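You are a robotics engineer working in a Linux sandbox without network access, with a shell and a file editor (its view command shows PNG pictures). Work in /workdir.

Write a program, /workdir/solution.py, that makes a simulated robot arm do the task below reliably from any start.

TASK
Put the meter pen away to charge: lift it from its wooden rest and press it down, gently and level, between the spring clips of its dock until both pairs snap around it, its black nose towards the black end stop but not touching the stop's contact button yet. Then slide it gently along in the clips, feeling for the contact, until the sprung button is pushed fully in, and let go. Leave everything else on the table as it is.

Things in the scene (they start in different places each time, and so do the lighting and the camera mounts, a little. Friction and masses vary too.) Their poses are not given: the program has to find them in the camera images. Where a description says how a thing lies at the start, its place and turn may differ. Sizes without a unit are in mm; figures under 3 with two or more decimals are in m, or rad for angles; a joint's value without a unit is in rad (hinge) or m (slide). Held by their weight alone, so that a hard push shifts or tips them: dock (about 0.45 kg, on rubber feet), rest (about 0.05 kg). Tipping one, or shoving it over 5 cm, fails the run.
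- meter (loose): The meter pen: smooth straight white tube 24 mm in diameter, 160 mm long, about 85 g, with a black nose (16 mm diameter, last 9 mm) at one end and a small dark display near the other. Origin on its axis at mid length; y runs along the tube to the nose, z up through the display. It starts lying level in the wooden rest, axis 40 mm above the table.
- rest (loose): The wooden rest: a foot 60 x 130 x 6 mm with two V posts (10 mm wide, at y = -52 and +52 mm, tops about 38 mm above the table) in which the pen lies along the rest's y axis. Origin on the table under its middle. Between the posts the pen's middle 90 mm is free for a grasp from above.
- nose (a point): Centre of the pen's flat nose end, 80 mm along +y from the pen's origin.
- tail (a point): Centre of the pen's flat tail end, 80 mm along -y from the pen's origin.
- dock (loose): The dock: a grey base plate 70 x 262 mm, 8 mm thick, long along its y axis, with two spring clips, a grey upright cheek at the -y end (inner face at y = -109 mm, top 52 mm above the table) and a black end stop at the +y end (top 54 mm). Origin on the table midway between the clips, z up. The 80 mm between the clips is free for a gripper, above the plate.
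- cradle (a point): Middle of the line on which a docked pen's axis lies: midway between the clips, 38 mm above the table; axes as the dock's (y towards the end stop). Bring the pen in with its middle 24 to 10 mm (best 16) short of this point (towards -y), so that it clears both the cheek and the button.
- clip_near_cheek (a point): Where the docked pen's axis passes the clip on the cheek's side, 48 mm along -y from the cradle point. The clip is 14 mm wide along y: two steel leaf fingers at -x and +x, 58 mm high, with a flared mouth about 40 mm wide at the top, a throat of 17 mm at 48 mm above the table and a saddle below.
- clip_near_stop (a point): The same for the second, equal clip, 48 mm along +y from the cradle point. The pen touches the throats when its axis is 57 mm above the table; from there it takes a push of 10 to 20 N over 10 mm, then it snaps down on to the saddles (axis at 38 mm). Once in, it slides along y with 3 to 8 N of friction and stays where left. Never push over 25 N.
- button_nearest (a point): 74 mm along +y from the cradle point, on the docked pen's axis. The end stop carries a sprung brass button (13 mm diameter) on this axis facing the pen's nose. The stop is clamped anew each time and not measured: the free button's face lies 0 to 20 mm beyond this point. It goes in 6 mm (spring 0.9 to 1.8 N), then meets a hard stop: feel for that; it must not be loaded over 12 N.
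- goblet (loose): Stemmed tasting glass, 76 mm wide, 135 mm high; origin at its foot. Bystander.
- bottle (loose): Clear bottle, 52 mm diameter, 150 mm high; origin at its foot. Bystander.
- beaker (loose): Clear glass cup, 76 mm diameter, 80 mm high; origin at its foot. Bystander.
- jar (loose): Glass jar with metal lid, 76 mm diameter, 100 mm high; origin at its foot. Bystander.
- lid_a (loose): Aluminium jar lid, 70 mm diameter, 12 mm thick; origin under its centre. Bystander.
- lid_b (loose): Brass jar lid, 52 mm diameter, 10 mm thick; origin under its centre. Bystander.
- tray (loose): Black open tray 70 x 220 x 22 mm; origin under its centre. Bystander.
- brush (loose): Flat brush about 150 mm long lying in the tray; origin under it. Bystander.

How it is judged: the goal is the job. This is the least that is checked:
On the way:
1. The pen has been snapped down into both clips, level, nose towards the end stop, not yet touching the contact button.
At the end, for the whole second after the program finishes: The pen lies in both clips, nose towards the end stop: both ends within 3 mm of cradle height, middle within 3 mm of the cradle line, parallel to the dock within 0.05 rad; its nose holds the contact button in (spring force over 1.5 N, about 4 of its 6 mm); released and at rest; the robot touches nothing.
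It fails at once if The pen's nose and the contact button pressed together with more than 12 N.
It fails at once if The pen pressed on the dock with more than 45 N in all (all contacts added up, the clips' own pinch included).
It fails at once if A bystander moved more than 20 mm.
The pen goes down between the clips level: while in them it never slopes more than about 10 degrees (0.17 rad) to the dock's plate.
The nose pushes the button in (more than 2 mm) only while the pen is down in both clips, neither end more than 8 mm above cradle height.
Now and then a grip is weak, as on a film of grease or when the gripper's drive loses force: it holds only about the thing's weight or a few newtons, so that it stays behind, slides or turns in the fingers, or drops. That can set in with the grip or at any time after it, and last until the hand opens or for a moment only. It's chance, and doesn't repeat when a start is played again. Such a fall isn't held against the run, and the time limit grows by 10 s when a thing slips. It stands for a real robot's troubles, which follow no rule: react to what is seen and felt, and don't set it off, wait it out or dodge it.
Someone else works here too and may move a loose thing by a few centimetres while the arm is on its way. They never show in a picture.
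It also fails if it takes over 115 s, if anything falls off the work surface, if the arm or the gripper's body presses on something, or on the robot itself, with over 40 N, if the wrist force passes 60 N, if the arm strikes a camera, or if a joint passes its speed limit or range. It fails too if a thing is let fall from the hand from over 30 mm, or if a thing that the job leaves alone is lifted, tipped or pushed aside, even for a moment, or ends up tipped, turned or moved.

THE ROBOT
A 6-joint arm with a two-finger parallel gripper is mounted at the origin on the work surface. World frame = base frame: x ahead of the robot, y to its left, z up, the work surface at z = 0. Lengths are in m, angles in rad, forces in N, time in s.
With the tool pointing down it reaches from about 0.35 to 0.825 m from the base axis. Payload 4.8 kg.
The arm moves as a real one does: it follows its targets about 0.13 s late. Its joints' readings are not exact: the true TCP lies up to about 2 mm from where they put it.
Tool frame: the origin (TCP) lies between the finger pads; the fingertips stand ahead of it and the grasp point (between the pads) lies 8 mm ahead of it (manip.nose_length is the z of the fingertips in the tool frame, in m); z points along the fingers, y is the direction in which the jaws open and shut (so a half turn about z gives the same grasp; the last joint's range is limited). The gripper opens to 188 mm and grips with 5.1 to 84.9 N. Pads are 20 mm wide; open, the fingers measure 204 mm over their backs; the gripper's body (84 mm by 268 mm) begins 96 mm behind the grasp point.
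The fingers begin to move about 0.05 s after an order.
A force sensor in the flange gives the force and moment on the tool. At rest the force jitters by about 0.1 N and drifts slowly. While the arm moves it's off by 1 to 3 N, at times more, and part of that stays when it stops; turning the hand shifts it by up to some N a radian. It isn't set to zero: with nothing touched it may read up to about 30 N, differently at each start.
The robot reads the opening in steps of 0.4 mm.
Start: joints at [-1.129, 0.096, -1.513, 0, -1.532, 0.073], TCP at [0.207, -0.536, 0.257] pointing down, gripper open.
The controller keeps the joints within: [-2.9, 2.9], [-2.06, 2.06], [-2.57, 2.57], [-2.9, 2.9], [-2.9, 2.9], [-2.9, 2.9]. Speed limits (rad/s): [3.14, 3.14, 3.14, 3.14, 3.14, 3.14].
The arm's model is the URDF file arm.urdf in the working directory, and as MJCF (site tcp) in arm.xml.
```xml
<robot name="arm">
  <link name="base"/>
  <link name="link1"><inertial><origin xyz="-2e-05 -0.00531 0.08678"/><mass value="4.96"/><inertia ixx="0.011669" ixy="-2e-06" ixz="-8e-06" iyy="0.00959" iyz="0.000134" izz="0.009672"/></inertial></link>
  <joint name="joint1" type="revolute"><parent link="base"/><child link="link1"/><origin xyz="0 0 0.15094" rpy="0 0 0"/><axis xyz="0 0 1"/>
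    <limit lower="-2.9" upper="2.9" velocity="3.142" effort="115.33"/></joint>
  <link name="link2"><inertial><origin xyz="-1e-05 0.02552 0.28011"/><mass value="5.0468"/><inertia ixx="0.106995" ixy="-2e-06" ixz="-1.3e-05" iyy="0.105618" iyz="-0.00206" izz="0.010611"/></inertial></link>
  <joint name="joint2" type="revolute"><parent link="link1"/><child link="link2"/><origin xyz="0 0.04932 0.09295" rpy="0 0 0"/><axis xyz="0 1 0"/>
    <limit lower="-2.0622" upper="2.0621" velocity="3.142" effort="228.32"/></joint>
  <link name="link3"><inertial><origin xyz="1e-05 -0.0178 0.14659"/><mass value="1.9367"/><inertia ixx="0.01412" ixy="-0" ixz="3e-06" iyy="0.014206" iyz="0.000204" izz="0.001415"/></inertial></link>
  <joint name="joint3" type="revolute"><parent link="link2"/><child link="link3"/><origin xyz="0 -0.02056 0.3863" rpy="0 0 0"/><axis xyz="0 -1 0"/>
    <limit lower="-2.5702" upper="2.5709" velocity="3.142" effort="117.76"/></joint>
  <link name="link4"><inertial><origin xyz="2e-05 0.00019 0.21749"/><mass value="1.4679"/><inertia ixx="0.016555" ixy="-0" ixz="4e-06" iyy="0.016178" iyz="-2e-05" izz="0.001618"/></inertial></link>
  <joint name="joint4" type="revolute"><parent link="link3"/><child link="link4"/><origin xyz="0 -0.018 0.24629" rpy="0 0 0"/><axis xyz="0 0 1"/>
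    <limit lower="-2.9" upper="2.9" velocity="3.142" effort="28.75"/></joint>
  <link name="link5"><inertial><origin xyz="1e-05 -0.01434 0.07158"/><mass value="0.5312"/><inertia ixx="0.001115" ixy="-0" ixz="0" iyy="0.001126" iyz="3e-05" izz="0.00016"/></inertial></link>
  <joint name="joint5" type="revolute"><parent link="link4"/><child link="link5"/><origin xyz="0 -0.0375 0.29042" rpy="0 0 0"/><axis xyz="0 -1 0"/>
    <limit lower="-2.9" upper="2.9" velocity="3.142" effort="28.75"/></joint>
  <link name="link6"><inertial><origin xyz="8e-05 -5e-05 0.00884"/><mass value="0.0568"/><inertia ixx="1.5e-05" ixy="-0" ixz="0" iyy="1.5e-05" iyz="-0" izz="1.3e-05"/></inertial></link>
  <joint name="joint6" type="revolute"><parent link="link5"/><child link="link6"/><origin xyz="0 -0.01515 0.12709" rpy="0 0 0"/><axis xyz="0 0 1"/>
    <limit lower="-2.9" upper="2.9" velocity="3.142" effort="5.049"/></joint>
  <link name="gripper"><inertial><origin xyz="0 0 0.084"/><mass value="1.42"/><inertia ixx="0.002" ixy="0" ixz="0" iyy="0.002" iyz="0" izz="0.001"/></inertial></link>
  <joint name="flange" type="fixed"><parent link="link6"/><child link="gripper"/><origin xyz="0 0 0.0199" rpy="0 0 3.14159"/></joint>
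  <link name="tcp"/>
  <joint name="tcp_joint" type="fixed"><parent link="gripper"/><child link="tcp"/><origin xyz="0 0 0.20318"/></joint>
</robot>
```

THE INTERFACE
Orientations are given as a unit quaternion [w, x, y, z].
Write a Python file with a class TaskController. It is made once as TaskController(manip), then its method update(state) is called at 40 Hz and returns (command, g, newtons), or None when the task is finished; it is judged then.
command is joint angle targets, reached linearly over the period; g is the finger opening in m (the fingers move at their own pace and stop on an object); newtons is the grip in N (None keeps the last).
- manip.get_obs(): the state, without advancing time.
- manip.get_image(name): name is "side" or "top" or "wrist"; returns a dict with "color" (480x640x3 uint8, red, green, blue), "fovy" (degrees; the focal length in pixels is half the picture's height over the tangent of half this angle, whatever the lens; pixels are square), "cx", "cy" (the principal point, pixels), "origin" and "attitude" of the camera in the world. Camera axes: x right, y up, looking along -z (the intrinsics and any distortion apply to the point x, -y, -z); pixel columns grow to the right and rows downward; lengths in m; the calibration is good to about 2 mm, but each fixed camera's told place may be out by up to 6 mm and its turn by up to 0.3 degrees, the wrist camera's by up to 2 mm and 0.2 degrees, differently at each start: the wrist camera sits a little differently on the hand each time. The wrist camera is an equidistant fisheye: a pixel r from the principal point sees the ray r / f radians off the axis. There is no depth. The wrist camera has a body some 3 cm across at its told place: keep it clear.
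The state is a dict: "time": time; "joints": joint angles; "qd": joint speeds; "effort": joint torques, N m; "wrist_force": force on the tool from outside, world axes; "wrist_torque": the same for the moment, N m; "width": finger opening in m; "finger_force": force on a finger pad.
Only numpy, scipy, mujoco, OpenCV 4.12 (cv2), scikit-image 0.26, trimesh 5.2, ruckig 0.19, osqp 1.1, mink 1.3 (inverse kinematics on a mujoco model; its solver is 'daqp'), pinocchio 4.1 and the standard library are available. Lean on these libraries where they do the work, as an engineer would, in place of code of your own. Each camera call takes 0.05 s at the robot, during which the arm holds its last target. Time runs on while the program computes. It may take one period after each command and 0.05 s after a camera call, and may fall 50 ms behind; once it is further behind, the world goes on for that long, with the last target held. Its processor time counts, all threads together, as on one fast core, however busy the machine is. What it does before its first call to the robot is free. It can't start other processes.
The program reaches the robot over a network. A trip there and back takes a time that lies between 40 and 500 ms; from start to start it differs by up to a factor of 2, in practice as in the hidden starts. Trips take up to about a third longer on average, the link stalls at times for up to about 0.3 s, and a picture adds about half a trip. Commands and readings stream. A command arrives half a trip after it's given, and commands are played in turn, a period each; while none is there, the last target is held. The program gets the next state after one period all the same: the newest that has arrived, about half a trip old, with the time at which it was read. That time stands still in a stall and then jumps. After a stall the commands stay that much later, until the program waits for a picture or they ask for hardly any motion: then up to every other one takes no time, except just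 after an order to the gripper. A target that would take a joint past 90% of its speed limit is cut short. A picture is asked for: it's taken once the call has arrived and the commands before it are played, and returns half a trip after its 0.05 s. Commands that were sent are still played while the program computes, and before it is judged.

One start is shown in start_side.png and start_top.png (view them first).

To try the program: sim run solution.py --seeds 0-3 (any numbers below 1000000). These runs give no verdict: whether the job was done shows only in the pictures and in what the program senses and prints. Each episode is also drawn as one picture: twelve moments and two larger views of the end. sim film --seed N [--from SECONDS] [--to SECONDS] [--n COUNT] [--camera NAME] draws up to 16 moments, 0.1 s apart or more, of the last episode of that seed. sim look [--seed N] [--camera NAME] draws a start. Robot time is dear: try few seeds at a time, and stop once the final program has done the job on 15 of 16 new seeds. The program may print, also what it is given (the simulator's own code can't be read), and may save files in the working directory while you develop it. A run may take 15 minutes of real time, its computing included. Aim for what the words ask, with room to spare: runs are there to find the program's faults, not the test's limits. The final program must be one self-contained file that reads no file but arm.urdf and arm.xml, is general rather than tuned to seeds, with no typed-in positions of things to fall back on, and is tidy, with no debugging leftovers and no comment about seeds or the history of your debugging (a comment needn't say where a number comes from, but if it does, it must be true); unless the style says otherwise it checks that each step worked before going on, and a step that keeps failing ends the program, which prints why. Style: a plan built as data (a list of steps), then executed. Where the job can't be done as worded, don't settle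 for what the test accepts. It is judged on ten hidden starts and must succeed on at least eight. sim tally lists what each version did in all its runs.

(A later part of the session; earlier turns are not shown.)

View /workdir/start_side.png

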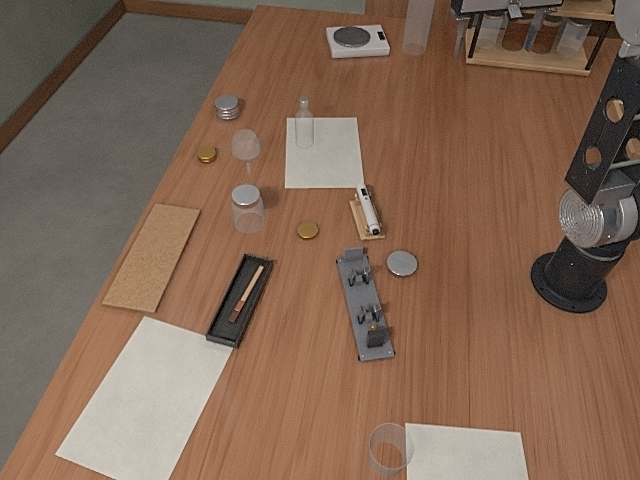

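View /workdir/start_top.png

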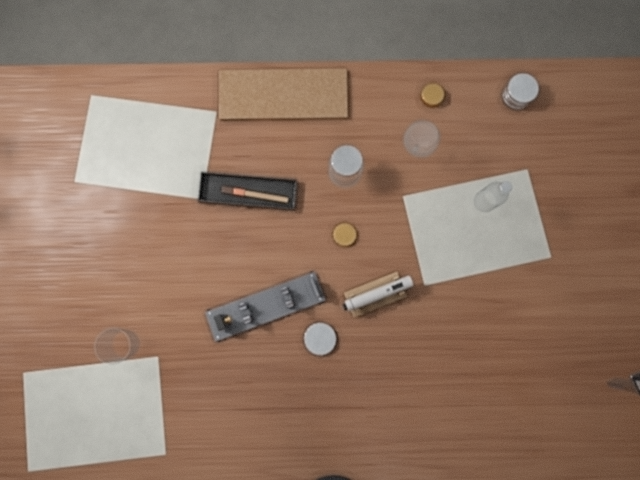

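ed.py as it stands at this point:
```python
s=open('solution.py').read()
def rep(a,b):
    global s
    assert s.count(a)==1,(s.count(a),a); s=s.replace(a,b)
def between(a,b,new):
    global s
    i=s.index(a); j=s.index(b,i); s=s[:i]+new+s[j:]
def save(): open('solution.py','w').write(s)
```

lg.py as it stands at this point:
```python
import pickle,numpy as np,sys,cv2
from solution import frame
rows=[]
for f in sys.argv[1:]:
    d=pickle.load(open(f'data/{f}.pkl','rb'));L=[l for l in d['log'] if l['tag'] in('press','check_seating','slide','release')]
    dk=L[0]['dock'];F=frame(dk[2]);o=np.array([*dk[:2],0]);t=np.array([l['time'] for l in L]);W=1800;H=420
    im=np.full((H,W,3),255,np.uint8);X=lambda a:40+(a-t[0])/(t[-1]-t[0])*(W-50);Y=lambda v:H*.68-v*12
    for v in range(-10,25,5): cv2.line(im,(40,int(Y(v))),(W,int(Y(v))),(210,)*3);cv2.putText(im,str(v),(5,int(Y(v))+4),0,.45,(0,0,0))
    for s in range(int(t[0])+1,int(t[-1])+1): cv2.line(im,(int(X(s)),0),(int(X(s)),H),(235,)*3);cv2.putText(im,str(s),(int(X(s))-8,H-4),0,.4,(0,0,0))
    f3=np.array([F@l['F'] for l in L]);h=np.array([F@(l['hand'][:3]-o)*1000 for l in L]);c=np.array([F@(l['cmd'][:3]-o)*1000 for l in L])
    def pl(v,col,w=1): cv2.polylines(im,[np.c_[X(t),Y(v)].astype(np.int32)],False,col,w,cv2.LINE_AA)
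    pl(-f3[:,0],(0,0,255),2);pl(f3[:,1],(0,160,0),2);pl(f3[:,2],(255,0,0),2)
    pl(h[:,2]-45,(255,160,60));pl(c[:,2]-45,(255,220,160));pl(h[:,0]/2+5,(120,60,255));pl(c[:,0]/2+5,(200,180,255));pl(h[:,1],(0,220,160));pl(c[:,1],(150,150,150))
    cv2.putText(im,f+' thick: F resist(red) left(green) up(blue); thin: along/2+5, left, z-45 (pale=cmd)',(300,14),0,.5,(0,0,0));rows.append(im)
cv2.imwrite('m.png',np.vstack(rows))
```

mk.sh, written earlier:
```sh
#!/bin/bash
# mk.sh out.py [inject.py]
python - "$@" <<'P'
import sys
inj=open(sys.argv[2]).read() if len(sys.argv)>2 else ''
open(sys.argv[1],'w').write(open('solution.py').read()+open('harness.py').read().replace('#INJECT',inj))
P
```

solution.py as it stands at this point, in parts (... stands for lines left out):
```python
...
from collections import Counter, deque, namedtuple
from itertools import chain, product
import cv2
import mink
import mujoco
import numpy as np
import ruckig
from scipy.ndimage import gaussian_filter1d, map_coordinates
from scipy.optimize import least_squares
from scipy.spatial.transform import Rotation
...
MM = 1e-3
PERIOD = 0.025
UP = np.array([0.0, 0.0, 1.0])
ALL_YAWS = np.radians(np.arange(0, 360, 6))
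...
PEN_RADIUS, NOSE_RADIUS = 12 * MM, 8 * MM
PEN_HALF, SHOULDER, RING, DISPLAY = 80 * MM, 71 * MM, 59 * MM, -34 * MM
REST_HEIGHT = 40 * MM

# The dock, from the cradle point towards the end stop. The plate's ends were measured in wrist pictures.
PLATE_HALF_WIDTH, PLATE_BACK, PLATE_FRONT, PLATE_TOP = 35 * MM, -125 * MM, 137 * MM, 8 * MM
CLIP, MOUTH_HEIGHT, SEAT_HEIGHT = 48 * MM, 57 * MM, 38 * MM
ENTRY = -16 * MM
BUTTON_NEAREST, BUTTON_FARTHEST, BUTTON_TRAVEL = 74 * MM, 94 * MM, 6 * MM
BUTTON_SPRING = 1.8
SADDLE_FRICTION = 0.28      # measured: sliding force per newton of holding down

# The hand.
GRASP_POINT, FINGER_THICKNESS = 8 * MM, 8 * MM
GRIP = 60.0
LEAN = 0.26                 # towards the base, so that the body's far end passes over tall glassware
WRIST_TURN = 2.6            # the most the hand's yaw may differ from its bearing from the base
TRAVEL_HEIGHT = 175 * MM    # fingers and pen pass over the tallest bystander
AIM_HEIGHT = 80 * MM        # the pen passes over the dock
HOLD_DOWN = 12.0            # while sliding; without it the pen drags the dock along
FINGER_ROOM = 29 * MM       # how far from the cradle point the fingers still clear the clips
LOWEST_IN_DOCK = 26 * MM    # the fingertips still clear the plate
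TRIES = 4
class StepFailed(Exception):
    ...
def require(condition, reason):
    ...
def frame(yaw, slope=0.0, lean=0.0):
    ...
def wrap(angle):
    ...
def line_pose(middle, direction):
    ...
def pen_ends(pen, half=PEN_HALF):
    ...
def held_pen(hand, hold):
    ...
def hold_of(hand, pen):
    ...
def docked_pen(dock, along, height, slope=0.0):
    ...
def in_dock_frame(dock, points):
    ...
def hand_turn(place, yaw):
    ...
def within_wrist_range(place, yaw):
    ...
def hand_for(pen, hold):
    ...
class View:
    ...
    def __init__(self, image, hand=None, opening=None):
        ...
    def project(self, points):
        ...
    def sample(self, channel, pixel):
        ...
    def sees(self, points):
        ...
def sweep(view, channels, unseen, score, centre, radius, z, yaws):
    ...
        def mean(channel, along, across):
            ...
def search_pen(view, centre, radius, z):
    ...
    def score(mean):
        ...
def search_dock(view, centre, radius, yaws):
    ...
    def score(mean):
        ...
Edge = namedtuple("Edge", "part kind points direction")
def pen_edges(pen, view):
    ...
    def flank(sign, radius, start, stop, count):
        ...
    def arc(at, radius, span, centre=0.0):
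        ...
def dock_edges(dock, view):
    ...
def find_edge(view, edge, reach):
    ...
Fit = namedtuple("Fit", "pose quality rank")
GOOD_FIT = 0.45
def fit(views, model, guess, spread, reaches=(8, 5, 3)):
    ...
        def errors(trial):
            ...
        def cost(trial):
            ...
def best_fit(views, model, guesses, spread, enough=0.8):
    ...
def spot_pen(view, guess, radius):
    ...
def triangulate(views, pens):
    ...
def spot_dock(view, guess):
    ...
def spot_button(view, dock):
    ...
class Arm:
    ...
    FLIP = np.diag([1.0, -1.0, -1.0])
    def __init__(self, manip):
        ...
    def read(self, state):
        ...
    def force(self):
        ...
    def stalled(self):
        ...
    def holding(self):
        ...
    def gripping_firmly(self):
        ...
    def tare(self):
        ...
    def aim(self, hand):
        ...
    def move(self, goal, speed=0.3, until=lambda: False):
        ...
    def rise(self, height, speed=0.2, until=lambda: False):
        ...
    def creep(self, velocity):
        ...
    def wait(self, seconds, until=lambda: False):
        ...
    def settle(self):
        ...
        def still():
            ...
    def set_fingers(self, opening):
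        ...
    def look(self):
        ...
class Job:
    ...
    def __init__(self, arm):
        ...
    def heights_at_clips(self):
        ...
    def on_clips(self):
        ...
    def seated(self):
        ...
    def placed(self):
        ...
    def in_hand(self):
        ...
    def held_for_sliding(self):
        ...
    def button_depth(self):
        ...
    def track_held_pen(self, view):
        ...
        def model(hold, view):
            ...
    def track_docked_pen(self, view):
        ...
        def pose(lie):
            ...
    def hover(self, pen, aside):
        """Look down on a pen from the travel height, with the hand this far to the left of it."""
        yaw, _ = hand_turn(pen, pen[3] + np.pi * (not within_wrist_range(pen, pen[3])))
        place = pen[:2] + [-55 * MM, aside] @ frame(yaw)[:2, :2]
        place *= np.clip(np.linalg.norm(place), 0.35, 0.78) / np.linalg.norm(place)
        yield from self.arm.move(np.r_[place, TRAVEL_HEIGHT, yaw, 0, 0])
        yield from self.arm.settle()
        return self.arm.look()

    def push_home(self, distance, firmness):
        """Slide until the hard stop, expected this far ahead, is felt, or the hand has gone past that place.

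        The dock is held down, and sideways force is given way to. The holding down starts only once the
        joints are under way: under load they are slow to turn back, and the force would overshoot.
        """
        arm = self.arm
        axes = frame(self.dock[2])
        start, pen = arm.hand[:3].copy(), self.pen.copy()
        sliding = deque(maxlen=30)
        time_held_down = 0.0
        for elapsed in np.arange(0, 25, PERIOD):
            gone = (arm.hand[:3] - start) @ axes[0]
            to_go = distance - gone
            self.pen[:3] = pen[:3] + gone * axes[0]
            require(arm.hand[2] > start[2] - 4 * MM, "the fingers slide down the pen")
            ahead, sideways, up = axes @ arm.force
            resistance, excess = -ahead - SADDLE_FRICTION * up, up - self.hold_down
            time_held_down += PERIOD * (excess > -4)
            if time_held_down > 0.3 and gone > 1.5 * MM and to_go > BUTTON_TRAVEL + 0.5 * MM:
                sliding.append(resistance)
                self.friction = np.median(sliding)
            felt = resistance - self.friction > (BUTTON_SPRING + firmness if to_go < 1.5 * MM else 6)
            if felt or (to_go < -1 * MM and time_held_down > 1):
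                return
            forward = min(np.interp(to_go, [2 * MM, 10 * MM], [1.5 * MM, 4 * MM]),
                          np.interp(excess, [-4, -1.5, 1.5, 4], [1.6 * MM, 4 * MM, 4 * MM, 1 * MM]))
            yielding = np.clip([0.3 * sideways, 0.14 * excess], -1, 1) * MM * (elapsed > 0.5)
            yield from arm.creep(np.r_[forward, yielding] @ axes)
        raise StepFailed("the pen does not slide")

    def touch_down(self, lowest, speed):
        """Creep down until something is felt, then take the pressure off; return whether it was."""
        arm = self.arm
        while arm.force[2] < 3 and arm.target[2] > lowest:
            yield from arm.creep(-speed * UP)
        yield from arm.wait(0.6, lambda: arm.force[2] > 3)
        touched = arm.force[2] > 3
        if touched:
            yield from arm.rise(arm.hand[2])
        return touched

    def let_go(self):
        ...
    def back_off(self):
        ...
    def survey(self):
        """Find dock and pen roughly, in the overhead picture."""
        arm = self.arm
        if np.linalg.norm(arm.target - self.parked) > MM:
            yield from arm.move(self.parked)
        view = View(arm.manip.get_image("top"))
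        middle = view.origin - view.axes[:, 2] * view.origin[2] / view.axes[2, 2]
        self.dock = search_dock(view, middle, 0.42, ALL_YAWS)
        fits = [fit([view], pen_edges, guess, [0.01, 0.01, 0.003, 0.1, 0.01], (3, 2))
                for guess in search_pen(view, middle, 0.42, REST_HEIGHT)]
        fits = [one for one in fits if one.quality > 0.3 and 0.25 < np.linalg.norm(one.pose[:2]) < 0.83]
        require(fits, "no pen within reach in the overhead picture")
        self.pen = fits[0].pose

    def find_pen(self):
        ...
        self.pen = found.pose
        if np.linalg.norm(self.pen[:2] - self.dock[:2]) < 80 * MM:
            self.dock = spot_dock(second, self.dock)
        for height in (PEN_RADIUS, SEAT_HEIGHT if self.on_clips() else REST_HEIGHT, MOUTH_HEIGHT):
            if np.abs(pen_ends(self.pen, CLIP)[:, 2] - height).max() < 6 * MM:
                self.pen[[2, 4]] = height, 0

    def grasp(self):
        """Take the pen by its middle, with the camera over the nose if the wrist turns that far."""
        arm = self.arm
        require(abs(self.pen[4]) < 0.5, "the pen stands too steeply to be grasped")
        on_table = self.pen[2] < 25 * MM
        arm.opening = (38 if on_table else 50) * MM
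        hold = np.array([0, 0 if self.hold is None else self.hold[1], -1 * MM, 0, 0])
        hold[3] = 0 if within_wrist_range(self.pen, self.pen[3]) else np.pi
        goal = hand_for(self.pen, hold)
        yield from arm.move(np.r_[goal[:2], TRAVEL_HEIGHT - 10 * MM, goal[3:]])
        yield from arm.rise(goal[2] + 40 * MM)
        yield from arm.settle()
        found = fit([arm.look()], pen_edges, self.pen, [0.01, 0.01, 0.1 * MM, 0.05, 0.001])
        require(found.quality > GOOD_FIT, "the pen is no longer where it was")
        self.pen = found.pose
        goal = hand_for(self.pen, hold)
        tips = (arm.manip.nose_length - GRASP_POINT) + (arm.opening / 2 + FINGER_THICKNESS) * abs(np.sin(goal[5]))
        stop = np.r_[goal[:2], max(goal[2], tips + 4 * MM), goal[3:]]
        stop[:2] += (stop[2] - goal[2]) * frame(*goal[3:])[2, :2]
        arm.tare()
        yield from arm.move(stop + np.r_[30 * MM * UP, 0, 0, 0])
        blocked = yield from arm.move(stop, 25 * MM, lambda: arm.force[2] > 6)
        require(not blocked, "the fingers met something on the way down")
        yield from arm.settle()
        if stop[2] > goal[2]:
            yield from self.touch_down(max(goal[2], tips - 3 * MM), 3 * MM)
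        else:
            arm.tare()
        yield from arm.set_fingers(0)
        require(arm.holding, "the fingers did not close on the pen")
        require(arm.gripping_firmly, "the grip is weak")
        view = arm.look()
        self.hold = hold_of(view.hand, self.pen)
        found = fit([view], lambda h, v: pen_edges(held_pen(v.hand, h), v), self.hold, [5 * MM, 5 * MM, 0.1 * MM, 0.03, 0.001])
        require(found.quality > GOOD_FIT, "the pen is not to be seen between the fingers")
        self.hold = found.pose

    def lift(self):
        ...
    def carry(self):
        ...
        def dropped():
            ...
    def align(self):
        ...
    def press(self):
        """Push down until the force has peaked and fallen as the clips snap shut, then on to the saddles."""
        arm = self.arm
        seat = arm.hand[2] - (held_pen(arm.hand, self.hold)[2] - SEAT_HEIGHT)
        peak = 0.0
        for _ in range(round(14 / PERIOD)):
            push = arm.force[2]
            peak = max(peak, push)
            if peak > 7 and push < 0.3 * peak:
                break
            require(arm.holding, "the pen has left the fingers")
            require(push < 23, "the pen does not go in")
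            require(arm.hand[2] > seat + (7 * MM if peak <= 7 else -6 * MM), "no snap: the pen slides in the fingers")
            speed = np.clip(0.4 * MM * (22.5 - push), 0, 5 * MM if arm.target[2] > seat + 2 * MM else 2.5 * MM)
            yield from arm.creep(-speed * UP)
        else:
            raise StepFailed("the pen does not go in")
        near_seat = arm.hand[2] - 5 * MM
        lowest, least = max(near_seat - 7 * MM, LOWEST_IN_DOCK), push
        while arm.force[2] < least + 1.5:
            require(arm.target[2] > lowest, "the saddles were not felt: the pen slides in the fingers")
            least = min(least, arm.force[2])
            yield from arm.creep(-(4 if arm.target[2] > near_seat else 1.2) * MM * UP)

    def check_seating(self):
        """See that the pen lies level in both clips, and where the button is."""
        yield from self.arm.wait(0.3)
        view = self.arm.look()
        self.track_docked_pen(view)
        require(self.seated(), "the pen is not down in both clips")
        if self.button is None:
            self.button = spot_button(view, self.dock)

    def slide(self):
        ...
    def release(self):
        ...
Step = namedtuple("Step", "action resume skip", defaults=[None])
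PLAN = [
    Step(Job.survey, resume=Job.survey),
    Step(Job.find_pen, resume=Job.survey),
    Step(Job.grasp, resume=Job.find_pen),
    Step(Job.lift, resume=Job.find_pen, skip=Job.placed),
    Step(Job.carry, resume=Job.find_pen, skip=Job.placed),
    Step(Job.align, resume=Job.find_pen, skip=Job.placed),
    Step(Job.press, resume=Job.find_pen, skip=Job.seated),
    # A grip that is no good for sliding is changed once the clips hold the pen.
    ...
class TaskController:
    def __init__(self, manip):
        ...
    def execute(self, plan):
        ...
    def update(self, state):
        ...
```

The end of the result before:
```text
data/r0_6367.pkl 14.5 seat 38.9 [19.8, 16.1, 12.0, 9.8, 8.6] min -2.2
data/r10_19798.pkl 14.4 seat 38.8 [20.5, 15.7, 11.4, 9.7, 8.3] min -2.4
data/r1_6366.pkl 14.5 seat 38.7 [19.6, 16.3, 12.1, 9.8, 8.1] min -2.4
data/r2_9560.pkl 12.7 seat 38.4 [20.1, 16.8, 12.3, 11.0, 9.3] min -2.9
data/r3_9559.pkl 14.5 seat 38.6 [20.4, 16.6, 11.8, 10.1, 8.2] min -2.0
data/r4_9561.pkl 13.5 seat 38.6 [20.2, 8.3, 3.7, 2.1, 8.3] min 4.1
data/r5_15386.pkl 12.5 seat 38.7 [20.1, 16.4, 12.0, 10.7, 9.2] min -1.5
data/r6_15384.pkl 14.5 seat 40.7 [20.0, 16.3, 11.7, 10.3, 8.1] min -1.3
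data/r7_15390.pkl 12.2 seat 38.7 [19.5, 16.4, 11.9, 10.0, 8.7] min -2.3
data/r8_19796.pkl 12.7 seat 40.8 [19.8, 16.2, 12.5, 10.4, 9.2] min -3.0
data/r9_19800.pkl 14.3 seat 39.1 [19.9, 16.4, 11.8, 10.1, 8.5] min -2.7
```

```bash
cd /workdir; python - <<'E'
from ed import *
between("        near_seat = ","    def check_seating",'''        near_seat = max(arm.hand[2] - SNAP_TO_SEAT, LOWEST_IN_DOCK)
        while arm.target[2] > near_seat:
            yield from arm.creep(-4 * MM * UP)

''')
rep("push < 0.3 * peak","push < 0.5 * peak")
rep("as the clips snap shut, then on to the saddles.","as the clips snap shut, and follow the pen in.")
rep("ENTRY = -16 * MM\n","ENTRY = -16 * MM\nSNAP_TO_SEAT = 9 * MM       # measured: 10 to 11 mm remain when the push has fallen to half its peak\n")
rep("""        require(found.quality > GOOD_FIT, "the pen is no longer where it was")
        self.pen = found.pose
        goal = hand_for(self.pen, hold)
""","""        moved = np.linalg.norm(found.pose[:2] - self.pen[:2]) > 4 * MM or abs(found.pose[3] - self.pen[3]) > 0.08
        require(found.quality > GOOD_FIT and not moved, "the pen is no longer where it was")
""")
rep("        yield from self.arm.wait(0.3)\n","        yield from self.arm.settle()\n")
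rep("start[2] - 4 * MM","start[2] - 5 * MM")
save()
E
cat > inj_drop.py <<'E'
# test only: the fingers open for a moment part-way through the first carry
_u=TaskController.update; _S=dict(n=0)
def _upd(s,st):
    r=_u(s,st)
    if r is not None and TAG[0]=='carry':
        _S['n']+=1
        if AT<=_S['n']<AT+10: return r[0],0.034,r[2]
    return r
TaskController.update=_upd
AT=35
E
./mk.sh test.py inj_drop.py; sim run test.py --seeds 9,10,12 2>&1 | tee out.txt
```

```text
seed 9: ran (86.61 s, 4.81 s of it while the program computed)
  peaks (forces smoothed over 0.04 s; joint_speed as a share of its limit): {'wrist_N': 14.62, 'joint_speed': 0.32}; upsets: ['dock was moved 22 mm at 54.6 s']
  printed:
      survey 0.0-0.0 pen [ 561.6 -247.4   40.9  853.1   -1.4] hold None 
      find_pen 0.0-7.0 pen [ 558.2 -251.5   40.0  853.1    0.0] hold None 
      grasp 7.0-12.8 pen [ 558.2 -251.5   40.0  853.1    0.0] hold [-1.5 -2.2 -0.9 -6.5 -0.1] 
      lift 12.8-15.2 pen [ 558.6 -254.1   60.5  846.2    1.6] hold [-1.6 -2.1 -0.9 -7.0 -0.1] 
      carry 15.2-17.5 pen [ 583.5 -102.3   12.0 1160.7    0.0] hold [-1.6 -2.1 -0.9 -7.0 -0.1] 
    17.5 s: carry failed: the pen has dropped
      find_pen 18.2-22.4 pen [ 574.0 -114.2   18.7 1234.7   77.4] hold [-1.6 -2.1 -0.9 -7.0 -0.1] 
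      grasp 22.4-29.7 pen [ 574.0 -114.2   18.7 1234.7   77.4] hold [-1.8 -2.3 -1.2 -3.5 -0.2] 
      lift 29.7-31.1 pen [ 572.9 -115.9   38.4 1233.7   77.6] hold [-1.7 -2.3 -1.2 -0.6 -0.2] 
    31.1 s: lift failed: the grip is weak
      find_pen 37.8-42.5 pen [ 584.1 -115.6   19.2 1239.0   81.0] hold [-1.7 -2.3 -1.2 -0.6 -0.2] 
      grasp 42.5-50.4 pen [ 584.1 -115.6   19.2 1239.0   81.0] hold [-1.5 -2.2 -1.1 -0.4 -0.2] 
      lift 50.4-53.1 pen [ 582.9 -117.0   38.8 1238.6   80.9] hold [-1.5 -2.1 -1.1  0.0 -0.2] 
      carry 53.1-55.7 pen [ 631.7  187.8   12.0 1780.7    0.0] hold [-1.5 -2.1 -1.1  0.0 -0.2] 
      align 55.7-59.4 pen [ 611.0  174.2   57.0 1762.5    0.0] hold [-1.5 -2.5 -1.1  0.1 -0.4] dock [ 608.0  189.9 1762.5]
      press 59.4-65.0 pen [ 611.0  174.2   57.0 1762.5    0.0] hold [-1.5 -2.5 -1.1  0.1 -0.4] 
      check_seating 65.0-65.8 pen [ 611.9  174.0   38.1 1763.8   -0.4] hold [-1.5 -2.5 -1.1  0.1 -0.4] dock [ 608.7  189.7 1763.8] button 88.1 depth -24.2 fr 4.0 F [-0.5  0.7 -2.2]
      slide 65.8-81.9 pen [ 605.4  204.7   37.9 1762.3   -0.6] hold [-1.5 -2.5 -1.1  0.1 -0.4] dock [ 608.4  190.9 1762.3] button 88.1 depth 6.1 fr 2.5 F [-8.9 -0.3 12.9]
      release 81.9-85.1 pen [ 604.9  205.0   38.1 1757.0    0.1] hold [-1.5 -2.5 -1.1  0.1 -0.4] dock [ 607.5  191.2 1757.0] button 88.1 depth 6.0 fr 2.5 F [0.6 0.7 0.8]
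    85.1 s: the pen is docked, the button 6.0 mm in
    saved r13_23248
seed 10: ran (66.75 s, 4.52 s of it while the program computed)
  peaks (forces smoothed over 0.04 s; joint_speed as a share of its limit): {'wrist_N': 15.89, 'joint_speed': 0.31}
  printed:
      survey 0.0-0.0 pen [ 431.8 -174.4   40.5 1236.8   -1.6] hold None 
      find_pen 0.0-6.9 pen [ 432.4 -175.6   40.0 1239.1    0.0] hold None 
      grasp 6.9-12.6 pen [ 432.4 -175.6   40.0 1239.1    0.0] hold [-0.9 -0.1 -1.0 -3.6  0.2] 
      lift 12.6-15.2 pen [ 432.0 -176.9   59.9 1235.5    0.3] hold [-0.9 -0.0 -1.1 -3.8  0.1] 
      carry 15.2-17.5 pen [ 458.7  -31.2   12.0 1273.0    0.0] hold [-0.9 -0.0 -1.1 -3.8  0.1] 
    17.5 s: carry failed: the pen has dropped
      find_pen 18.2-23.4 pen [ 493.2   -3.2   12.0 1220.2    0.0] hold [-0.9 -0.0 -1.1 -3.8  0.1] 
      grasp 23.4-32.0 pen [ 493.2   -3.2   12.0 1220.2    0.0] hold [-1.7 -0.2 -4.6 -6.6  0.8] 
      lift 32.0-35.2 pen [ 491.4   -3.7   32.4 1215.0    1.8] hold [-1.0  0.1 -4.6 -5.5  0.5] 
      carry 35.2-37.4 pen [ 499.6  202.0   12.0 1362.5    0.0] hold [-1.0  0.1 -4.6 -5.5  0.5] 
      align 37.4-40.7 pen [ 499.5  197.5   57.0 1321.8    0.0] hold [-1.0  0.2 -4.7 -3.5  0.3] dock [ 503.5  213.0 1321.8]
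      press 40.7-48.9 pen [ 499.5  197.5   57.0 1321.8    0.0] hold [-1.0  0.2 -4.7 -3.5  0.3] 
      check_seating 48.9-49.6 pen [ 497.9  198.8   37.8 1329.5   -1.2] hold [-1.0  0.2 -4.7 -3.5  0.3] dock [ 501.8  213.1 1329.5] button 84.6 depth -19.4 fr 4.0 F [-1.5  0.5 -2.3]
      slide 49.6-61.8 pen [ 503.8  224.0   37.7 1329.5   -1.2] hold [-1.0  0.2 -4.7 -3.5  0.3] dock [ 501.8  213.3 1329.5] button 84.6 depth 6.2 fr 2.2 F [-9.0  0.8 12.2]
      release 61.8-65.2 pen [ 503.2  224.8   38.0 1315.5   -2.8] hold [-1.0  0.2 -4.7 -3.5  0.3] dock [ 500.4  214.1 1315.5] button 84.6 depth 6.5 fr 2.2 F [-0.1  0.5  1.4]
    65.2 s: the pen is docked, the button 6.5 mm in
    saved r12_23250
seed 12: ran (67.28 s, 3.43 s of it while the program computed)
  peaks (forces smoothed over 0.04 s; joint_speed as a share of its limit): {'wrist_N': 15.1, 'joint_speed': 0.36}
  printed:
      survey 0.0-0.0 pen [ 524.1 -205.0   40.3 1979.7   -1.1] hold None 
      find_pen 0.0-8.3 pen [ 524.3 -208.6   40.0 1981.1    0.0] hold None 
      grasp 8.3-14.0 pen [ 524.3 -208.6   40.0 1981.1    0.0] hold [-0.8 -1.9 -1.0 -4.1  0.1] 
      lift 14.0-16.3 pen [ 525.8 -208.9   60.3 1976.3    1.2] hold [-0.7 -1.7 -1.0 -4.3 -0.0] 
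      carry 16.3-18.6 pen [ 558.4  -58.3   12.0 1721.5    0.0] hold [-0.7 -1.7 -1.0 -4.3 -0.0] 
    18.6 s: carry failed: the pen has dropped
      find_pen 19.4-23.4 pen [ 573.6  -30.5   12.0 1596.5    0.0] hold [-0.7 -1.7 -1.0 -4.3 -0.0] 
      grasp 23.4-31.4 pen [ 573.6  -30.5   12.0 1596.5    0.0] hold [-1.2 -1.6 -4.9  3.0 -0.0] 
      lift 31.4-33.9 pen [ 572.1  -31.8   32.7 1596.5   -0.4] hold [-0.9 -1.6 -4.8  0.7 -0.3] 
      carry 33.9-36.1 pen [ 603.7  162.3   12.0 1361.9    0.0] hold [-0.9 -1.6 -4.8  0.7 -0.3] 
      align 36.1-38.8 pen [ 606.0  156.7   57.0 1343.2    0.0] hold [-0.9 -1.6 -4.7  1.5 -0.7] dock [ 609.6  172.3 1343.2]
      press 38.8-44.5 pen [ 606.0  156.7   57.0 1343.2    0.0] hold [-0.9 -1.6 -4.7  1.5 -0.7] 
      check_seating 44.5-45.3 pen [ 606.1  155.9   38.4 1351.4    1.6] hold [-0.9 -1.6 -4.7  1.5 -0.7] dock [ 609.0  171.5 1351.4] button 80.8 depth -16.7 fr 4.0 F [-0.7  0.4 -2.7]
      slide 45.3-62.6 pen [ 611.7  184.0   38.3 1341.8   -1.9] hold [-0.9 -1.6 -4.7  1.5 -0.7] dock [ 610.1  177.3 1341.8] button 80.8 depth 6.1 fr 1.7 F [-8.7  0.5 12.5]
      release 62.6-65.8 pen [ 611.9  184.8   38.3 1344.1   -0.3] hold [-0.9 -1.6 -4.7  1.5 -0.7] dock [ 610.1  178.1 1344.1] button 80.8 depth 6.1 fr 1.7 F [ 0.4 -0.5  1.1]
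    65.8 s: the pen is docked, the button 6.1 mm in
    saved r11_23252
seed 9 drawn, picture: /workdir/pics/film_17_9.png
seed 10 drawn, picture: /workdir/pics/film_17_10.png
seed 12 drawn, picture: /workdir/pics/film_17_12.png
3 run
```

```bash
cd /workdir; python lg.py $(grep -o 'saved r.*' out.txt | cut -d' ' -f2)
```

View /workdir/m.png

View /workdir/pics/film_17_9.png

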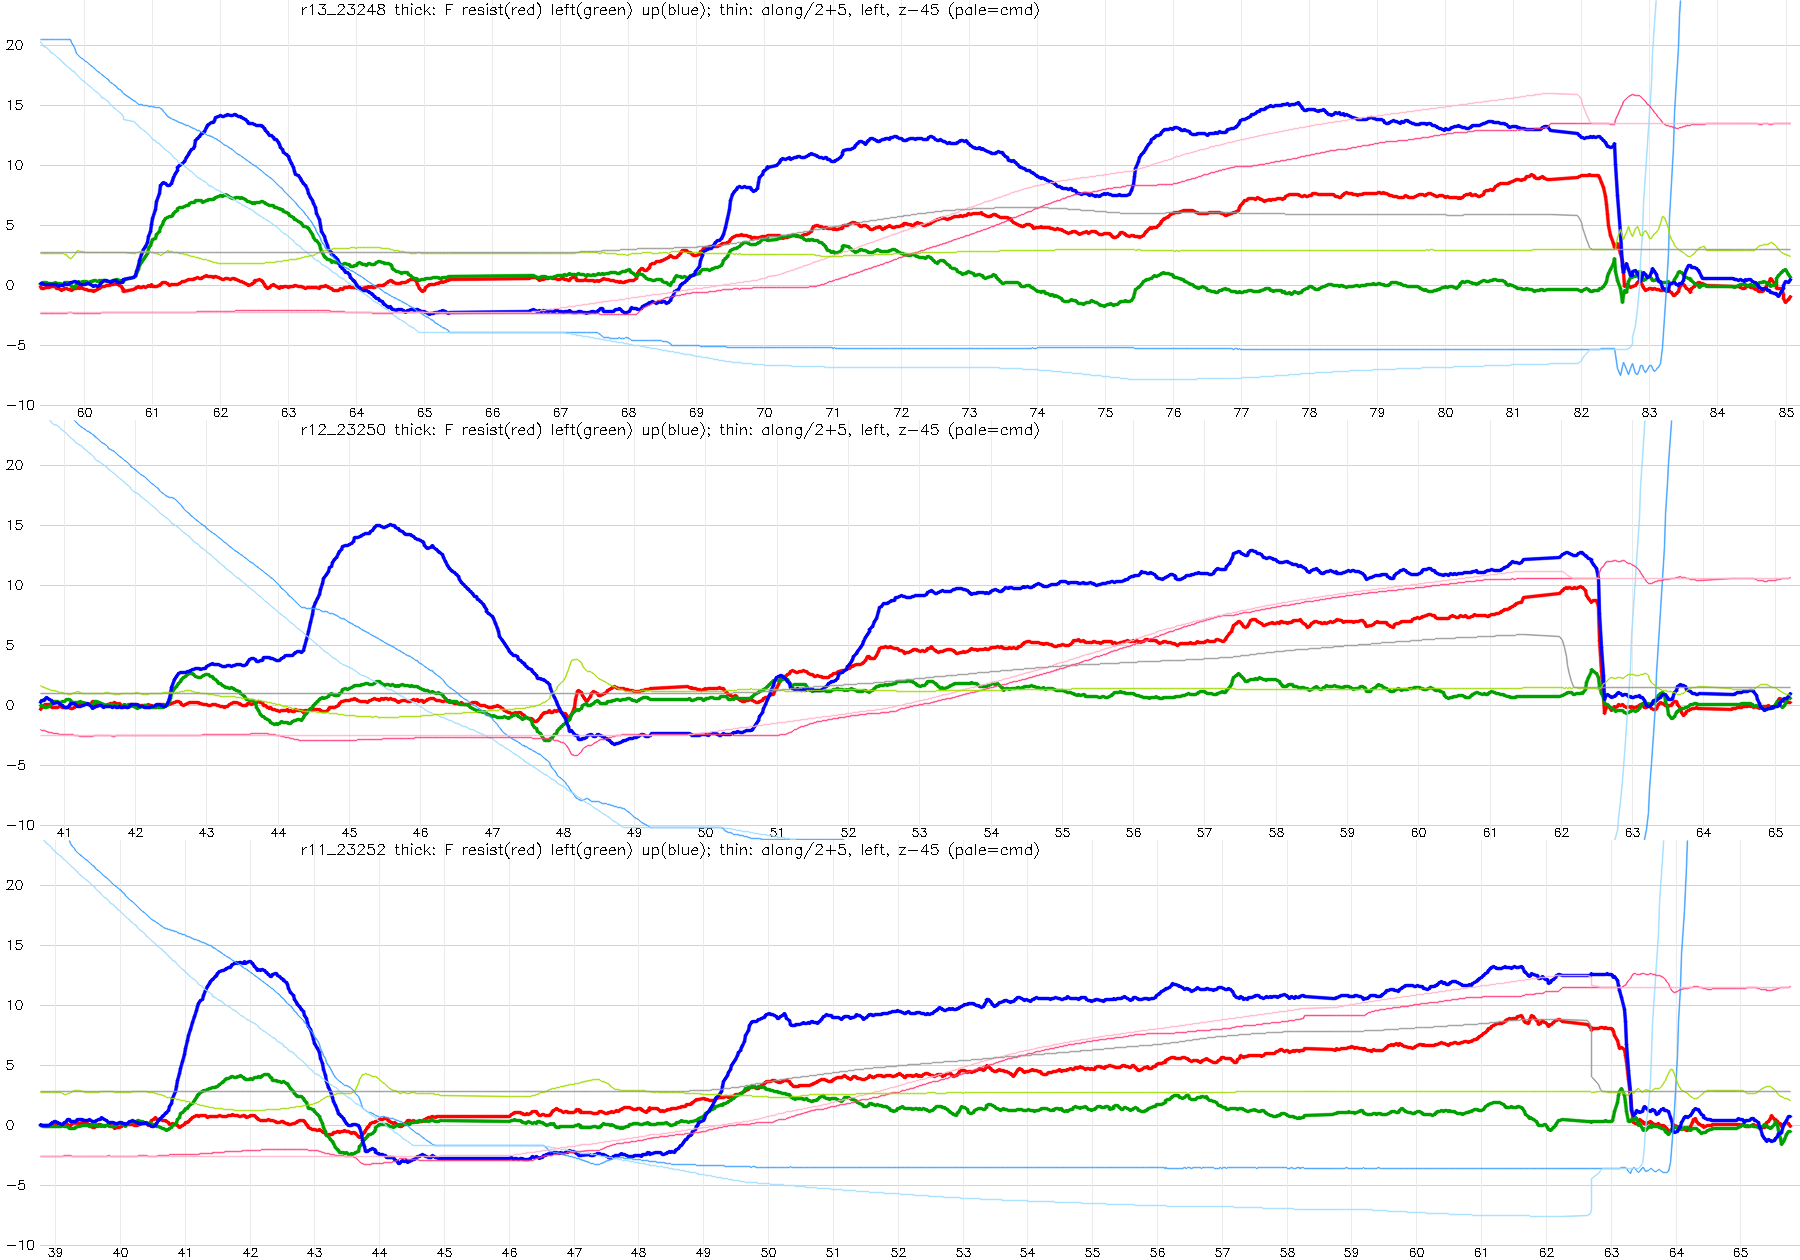

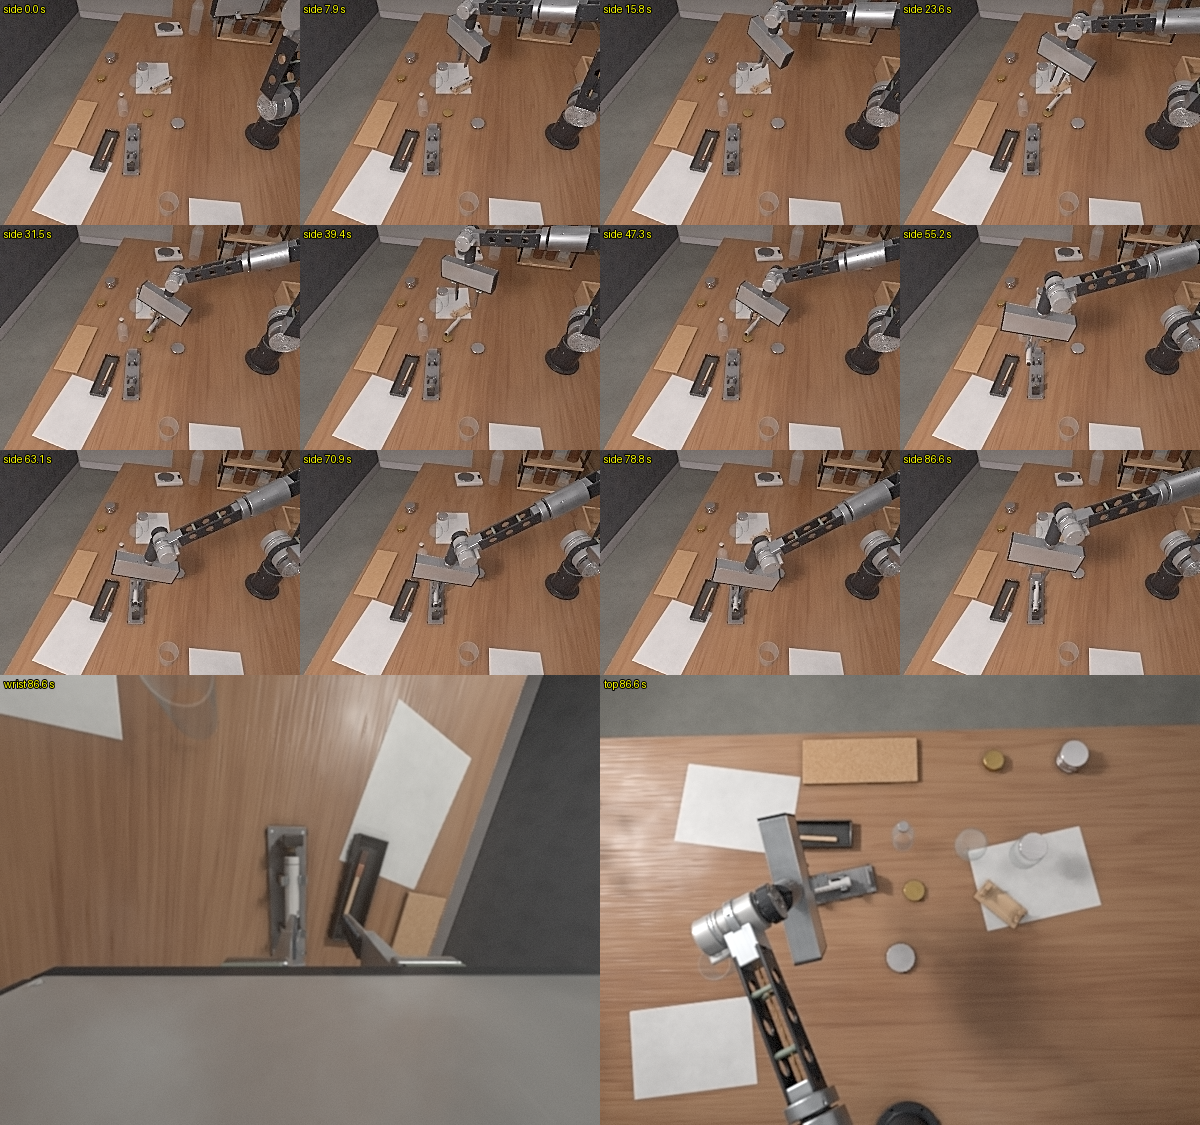

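```bash
cd /workdir; python - <<'E'
from ed import *
rep("SNAP_TO_SEAT = 9 * MM       # measured: 10 to 11 mm remain","SNAP_TO_SEAT = 9.6 * MM     # measured: 10 to 11 mm remain")
rep("[1.6 * MM, 4 * MM, 4 * MM, 1 * MM]","[1.4 * MM, 4 * MM, 4 * MM, 1 * MM]")
between("    def grasp(self)","        yield from arm.set_fingers(0)",'''    def grasp(self):
        """Take the pen by its middle, with the camera over the nose if the wrist turns that far."""
        arm = self.arm
        require(abs(self.pen[4]) < 0.5, "the pen stands too steeply to be grasped")
        require(REACH[0] < np.linalg.norm(self.pen[:2]) < REACH[1], "the pen is out of reach")
        fallen = not self.on_clips() and np.abs(pen_ends(self.pen)[:, 2] - REST_HEIGHT).max() > MM
        arm.opening = (38 if fallen else 50) * MM
        turn = 0 if within_wrist_range(self.pen, self.pen[3]) else np.pi
        goal = hand_for(self.pen, np.array([0, 0 if self.hold is None else self.hold[1], -1 * MM, turn, 0]))
        tips = arm.manip.nose_length - GRASP_POINT + (arm.opening / 2 + FINGER_THICKNESS) * abs(np.sin(goal[5]))
        short = max(0, tips + 3 * MM - goal[2])     # over the bare table the fingertips get there first
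        goal[:3] += short * frame(*goal[3:])[2]

        yield from arm.move(np.r_[goal[:2], TRAVEL_HEIGHT - 10 * MM, goal[3:]])
        yield from arm.rise(max(goal[2] + 40 * MM, AIM_HEIGHT))
        yield from arm.settle()
        found = fit([arm.look()], pen_edges, self.pen, [0.01, 0.01, 0.1 * MM, 0.05, 0.001])
        moved = np.linalg.norm(found.pose[:2] - self.pen[:2]) > 4 * MM or abs(found.pose[3] - self.pen[3]) > 0.08
        require(found.quality > GOOD_FIT and not moved, "the pen is no longer where it was")

        arm.tare()
        blocked = yield from arm.move(goal, (12 if fallen else 35) * MM, lambda: arm.force[2] > 4)
        require(not blocked, "the fingers met something on the way down")
        yield from arm.settle()
        arm.tare()
        if short:
            yield from self.touch_down(goal[2] - min(short, 6 * MM), 3 * MM)
''')
rep("WRIST_TURN = 2.6 ","REACH = 0.33, 0.82\nWRIST_TURN = 2.6 ")
rep("0.25 < np.linalg.norm(one.pose[:2]) < 0.83]","REACH[0] < np.linalg.norm(one.pose[:2]) < REACH[1]]")
rep('''then take the pressure off; return whether it was."""''','''then take the pressure off."""''')
rep("""        touched = arm.force[2] > 3
        if touched:
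            yield from arm.rise(arm.hand[2])
        return touched
""","""        if arm.force[2] > 3:
            yield from arm.rise(arm.hand[2])
""")
save()
E
cat > inj.py <<'E'
# test only: one fault per run
_u=TaskController.update; _S=dict(n=0,done=False)
def _upd(s,st):
    r=_u(s,st)
    if r is None or _S['done']: return r
    if TAG[0]==WHERE or _S['n']>=AT: _S['n']+=1
    if _S['n']>=AT:
        if KIND=='drop':
            if _S['n']>AT+10: _S['done']=True
            return r[0],0.034,r[2]
        if r[1]>0: _S['done']=True
        return r[0],r[1],5.1
    return r
TaskController.update=_upd
E
t(){ (cat inj.py; echo "KIND,WHERE,AT='$2','$3',$4") > i_$1.py; ./mk.sh test_$1.py i_$1.py; sim run test_$1.py --seeds $1 > o_$1.txt 2>&1; }
t 26 drop carry 27; t 13 drop align 12; t 21 weak press 5; t 14 weak slide 250; cat o_26.txt o_13.txt o_21.txt o_14.txt | cut -c1-210
```

```text
seed 26: ran (73.98 s, 6.16 s of it while the program computed)
  peaks (forces smoothed over 0.04 s; joint_speed as a share of its limit): {'wrist_N': 14.27, 'joint_speed': 0.36}
  printed:
      survey 0.0-0.0 pen [ 539.7 -277.3   40.1 1742.1   -0.9] hold None 
      find_pen 0.0-7.4 pen [ 548.6 -281.5   40.0 1737.7    0.0] hold None 
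      grasp 7.4-12.4 pen [ 548.6 -281.5   40.0 1737.7    0.0] hold [ -0.7  -0.3  -1.1 -20.0   0.2] 
      lift 12.4-15.2 pen [ 548.6 -282.4   59.9 1717.8    5.3] hold [ -0.6  -0.1  -1.0 -19.8  -0.0] 
      carry 15.2-17.5 pen [ 553.6 -181.4   12.0 1703.4    0.0] hold [ -0.6  -0.1  -1.0 -19.8  -0.0] 
    17.5 s: carry failed: the pen has dropped
      find_pen 18.2-23.3 pen [ 604.9 -131.1   12.0 1862.1    0.0] hold [ -0.6  -0.1  -1.0 -19.8  -0.0] 
      grasp 23.3-34.5 pen [ 604.9 -131.1   12.0 1862.1    0.0] hold [-0.0 -1.2 -4.9 -0.5  0.4] 
      lift 34.5-37.3 pen [ 604.8 -130.7   32.6 1860.2    1.1] hold [ 0.4 -1.3 -4.9 -2.1  0.5] 
      carry 37.3-40.1 pen [ 565.0  135.6   12.0 1675.6    0.0] hold [ 0.4 -1.3 -4.9 -2.1  0.5] 
      align 40.1-43.6 pen [ 578.0  132.6   57.0 1720.6    0.0] hold [ 0.3 -1.4 -4.9 -1.0  0.5] dock [ 575.6  148.4 1720.6]
      press 43.6-49.6 pen [ 578.0  132.6   57.0 1720.6    0.0] hold [ 0.3 -1.4 -4.9 -1.0  0.5] 
      check_seating 49.6-50.3 pen [ 577.7  131.8   38.1 1719.4    0.7] hold [ 0.3 -1.4 -4.9 -1.0  0.5] dock [ 575.2  147.8 1719.4] button 90.1 depth -26.3 fr 4.0 F [-0.5  0.4 -1.9]
      slide 50.3-69.4 pen [ 571.8  167.7   38.0 1718.2   -0.9] hold [ 0.3 -1.4 -4.9 -1.0  0.5] dock [ 574.3  151.6 1718.2] button 90.1 depth 6.2 fr 0.9 F [-8.4  0.1 13.9]
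      release 69.4-72.5 pen [ 571.8  167.9   38.1 1715.9   -1.0] hold [ 0.3 -1.4 -4.9 -1.0  0.5] dock [ 573.9  151.9 1715.9] button 90.1 depth 6.0 fr 0.9 F [0.4 0.2 0.9]
    72.5 s: the pen is docked, the button 6.0 mm in
    saved r14_27836
seed 26 drawn, picture: /workdir/pics/film_18_26.png
1 run
seed 13: ran (113.57 s, 3.77 s of it while the program computed)
  peaks (forces smoothed over 0.04 s; joint_speed as a share of its limit): {'wrist_N': 10.67, 'joint_speed': 0.74}; upsets: ['dock was moved 32 mm at 17.2 s']
  printed:
      survey 0.0-0.0 pen [ 643.5 -110.8   41.2 2412.7   -3.0] hold None 
      find_pen 0.0-8.5 pen [ 639.9 -111.7   40.0 2408.4    0.0] hold None 
      grasp 8.5-13.9 pen [ 639.9 -111.7   40.0 2408.4    0.0] hold [-1.1 -3.1 -1.1 -3.1  0.1] 
      lift 13.9-16.4 pen [ 642.5 -110.7   60.6 2404.2    1.0] hold [-1.1 -3.0 -1.1 -3.7 -0.1] 
      carry 16.4-19.3 pen [ 526.6  149.5   12.0 1361.3    0.0] hold [-1.1 -3.0 -1.1 -3.7 -0.1] 
    19.3 s: carry failed: the dock is not to be seen
      find_pen 31.5-36.0 pen [ 640.6 -110.8   40.0 2409.2    0.0] hold [-1.1 -3.0 -1.1 -3.7 -0.1] 
      grasp 36.0-41.6 pen [ 640.6 -110.8   40.0 2409.2    0.0] hold [-1.1 -3.1 -1.0 -1.2 -0.0] 
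      lift 41.6-44.1 pen [ 641.3 -111.9   60.0 2407.2    0.4] hold [-1.0 -3.0 -1.0 -1.4 -0.0] 
      carry 44.1-46.7 pen [ 526.6  150.2   12.0 1362.0    0.0] hold [-1.0 -3.0 -1.0 -1.4 -0.0] 
    46.7 s: carry failed: the dock is not to be seen
      find_pen 58.8-63.0 pen [ 641.0 -110.0   40.0 2409.7    0.0] hold [-1.0 -3.0 -1.0 -1.4 -0.0] 
      grasp 63.0-68.6 pen [ 641.0 -110.0   40.0 2409.7    0.0] hold [-1.1 -3.1 -1.0 -1.6  0.0] 
      lift 68.6-71.0 pen [ 641.7 -111.0   59.9 2407.9    0.5] hold [-1.1 -3.0 -1.0 -1.3 -0.0] 
      carry 71.0-73.6 pen [ 526.7  150.0   12.0 1362.3    0.0] hold [-1.1 -3.0 -1.0 -1.3 -0.0] 
    73.6 s: carry failed: the dock is not to be seen
      find_pen 85.6-89.8 pen [ 641.6 -109.3   40.0 2410.5    0.0] hold [-1.1 -3.0 -1.0 -1.3 -0.0] 
      grasp 89.8-95.1 pen [ 641.6 -109.3   40.0 2410.5    0.0] hold [-1.0 -3.3 -1.1 -1.5  0.1] 
      lift 95.1-97.5 pen [ 642.3 -110.3   59.9 2408.8    0.5] hold [-1.1 -3.0 -1.0 -1.1  0.1] 
      carry 97.5-100.1 pen [ 526.5  150.3   12.0 1362.6    0.0] hold [-1.1 -3.0 -1.0 -1.1  0.1] 
    100.1 s: carry failed: the dock is not to be seen
    OUT OF TIME
    saved r15_29298
seed 13 drawn, picture: /workdir/pics/film_19_13.png
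1 run
seed 21: ran (113.53 s, 5.7 s of it while the program computed)
  peaks (forces smoothed over 0.04 s; joint_speed as a share of its limit): {'wrist_N': 24.72, 'joint_speed': 0.41}
  printed:
      survey 0.0-0.0 pen [ 658.4 -185.7   40.2 1743.1   -1.3] hold None 
      find_pen 0.0-8.1 pen [ 654.8 -190.4   40.0 1730.6    0.0] hold None 
      grasp 8.1-13.4 pen [ 654.8 -190.4   40.0 1730.6    0.0] hold [-1.2 -1.7 -1.0 -6.1  0.1] 
      lift 13.4-15.9 pen [ 655.9 -191.5   60.1 1723.4    1.9] hold [-1.3 -0.9 -1.1 -7.4 -0.1] 
      carry 15.9-18.9 pen [ 574.4  140.1   12.0 1255.2    0.0] hold [-1.3 -0.9 -1.1 -7.4 -0.1] 
      align 18.9-21.7 pen [ 573.3  130.6   57.0 1281.1    0.0] hold [-1.4 -0.9 -1.1 -3.7 -0.5] dock [ 577.9  146.0 1281.1]
      press 21.7-28.9 pen [ 573.3  130.6   57.0 1281.1    0.0] hold [-1.4 -0.9 -1.1 -3.7 -0.5] 
      check_seating 28.9-30.8 pen [ 572.8  129.3   47.0 1279.9  191.9] hold [-1.4 -0.9 -1.1 -3.7 -0.5] dock [ 578.9  145.3 1279.9]
    30.8 s: check_seating failed: the pen is not down in both clips
      find_pen 32.7-36.7 pen [ 573.5  130.1   45.8 1281.8  195.7] hold [-1.4 -0.9 -1.1 -3.7 -0.5] 
      grasp 36.7-42.0 pen [ 573.5  130.1   45.8 1281.8  195.7] hold [-1.5 -1.6 -0.9 -5.5 -0.1] 
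      press 42.0-56.0 pen [ 573.5  130.1   45.8 1281.8  195.7] hold [-1.5 -1.6 -0.9 -5.5 -0.1] 
    56.0 s: press failed: the pen does not go in
      find_pen 57.8-61.6 pen [ 574.2  130.1   46.4 1282.2  196.9] hold [-1.5 -1.6 -0.9 -5.5 -0.1] 
      grasp 61.6-67.3 pen [ 574.2  130.1   46.4 1282.2  196.9] hold [-1.5 -1.6 -1.1 -2.7 -0.1] 
      press 67.3-75.8 pen [ 574.2  130.1   46.4 1282.2  196.9] hold [-1.5 -1.6 -1.1 -2.7 -0.1] 
    75.8 s: press failed: the pen does not go in
      find_pen 77.6-81.8 pen [ 574.3  130.0   46.8 1282.4  200.0] hold [-1.5 -1.6 -1.1 -2.7 -0.1] 
      grasp 81.8-87.3 pen [ 574.3  130.0   46.8 1282.4  200.0] hold [-1.4 -1.4 -1.1 -2.0 -0.1] 
      press 87.3-101.3 pen [ 574.3  130.0   46.8 1282.4  200.0] hold [-1.4 -1.4 -1.1 -2.0 -0.1] 
    101.3 s: press failed: the pen does not go in
      find_pen 103.1-107.8 pen [ 574.7  129.9   46.7 1283.3  200.8] hold [-1.4 -1.4 -1.1 -2.0 -0.1] 
    OUT OF TIME
    saved r16_31153
      grasp 107.8-112.0 pen [ 574.7  129.9   46.7 1283.3  200.8] hold [-1.4 -1.4 -1.1 -2.0 -0.1] 
seed 21 drawn, picture: /workdir/pics/film_20_21.png
1 run
seed 14: ran (80.85 s, 2.18 s of it while the program computed)
  peaks (forces smoothed over 0.04 s; joint_speed as a share of its limit): {'wrist_N': 18.73, 'joint_speed': 0.4}
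  printed:
      survey 0.0-0.0 pen [ 542.7 -149.8   40.3 2050.0   -0.8] hold None 
      find_pen 0.0-7.7 pen [ 545.9 -155.0   40.0 2039.5    0.0] hold None 
      grasp 7.7-13.2 pen [ 545.9 -155.0   40.0 2039.5    0.0] hold [-1.0 -2.3 -1.1 -2.8  0.2] 
      lift 13.2-15.6 pen [ 548.1 -155.2   60.4 2036.2    1.0] hold [-0.9 -2.2 -1.1 -2.7  0.2] 
      carry 15.6-18.4 pen [ 636.5  141.9   12.0 1782.3    0.0] hold [-0.9 -2.2 -1.1 -2.7  0.2] 
      align 18.4-21.2 pen [ 646.1  132.9   57.0 1818.4    0.0] hold [-1.0 -2.2 -1.1 -2.8  0.2] dock [ 642.1  148.4 1818.4]
      press 21.2-27.0 pen [ 646.1  132.9   57.0 1818.4    0.0] hold [-1.0 -2.2 -1.1 -2.8  0.2] 
      check_seating 27.0-27.8 pen [ 646.4  132.3   38.1 1823.4   -0.3] hold [-1.0 -2.2 -1.1 -2.8  0.2] dock [ 642.3  148.2 1823.4] button 86.5 depth -22.9 fr 4.0 F [-0.3  0.2 -2.5]
      slide 27.8-54.9 pen [ 636.1  172.3   37.9 1820.7   -0.7] hold [-1.0 -2.2 -1.1 -2.8  0.2] dock [ 642.1  149.8 1820.7] button 86.5 depth 16.8 fr 1.6 F [-5.8  0.1  9.3]
    54.9 s: slide failed: the fingers slide down the pen
      find_pen 56.8-60.9 pen [ 636.7  167.9   38.0 1822.9    0.0] hold [-1.0 -2.2 -1.1 -2.8  0.2] 
      grasp 60.9-66.5 pen [ 636.7  167.9   38.0 1822.9    0.0] hold [-1.3 -2.0 -1.1 -1.0  0.2] 
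      check_seating 66.5-67.1 pen [ 637.2  166.5   38.0 1821.1   -0.1] hold [-1.3 -2.0 -1.1 -1.0  0.2] dock [ 640.4  154.5 1821.1] button 86.5 depth 5.9 fr 1.6 F [0.3 0.1 0.1]
      slide 67.1-75.9 pen [ 636.9  167.6   37.9 1821.7   -0.1] hold [-1.3 -2.0 -1.1 -1.0  0.2] dock [ 640.4  155.2 1821.7] button 86.5 depth 6.4 fr 1.6 F [-7.9 -0.2 11.7]
      release 75.9-79.3 pen [ 636.4  167.8   38.0 1816.7    0.7] hold [-1.3 -2.0 -1.1 -1.0  0.2] dock [ 639.5  155.4 1816.7] button 86.5 depth 6.3 fr 1.6 F [ 0.0  0.8 -0.1]
    79.3 s: the pen is docked, the button 6.3 mm in
    saved r17_549
seed 14 drawn, picture: /workdir/pics/film_21_14.png
1 run
```

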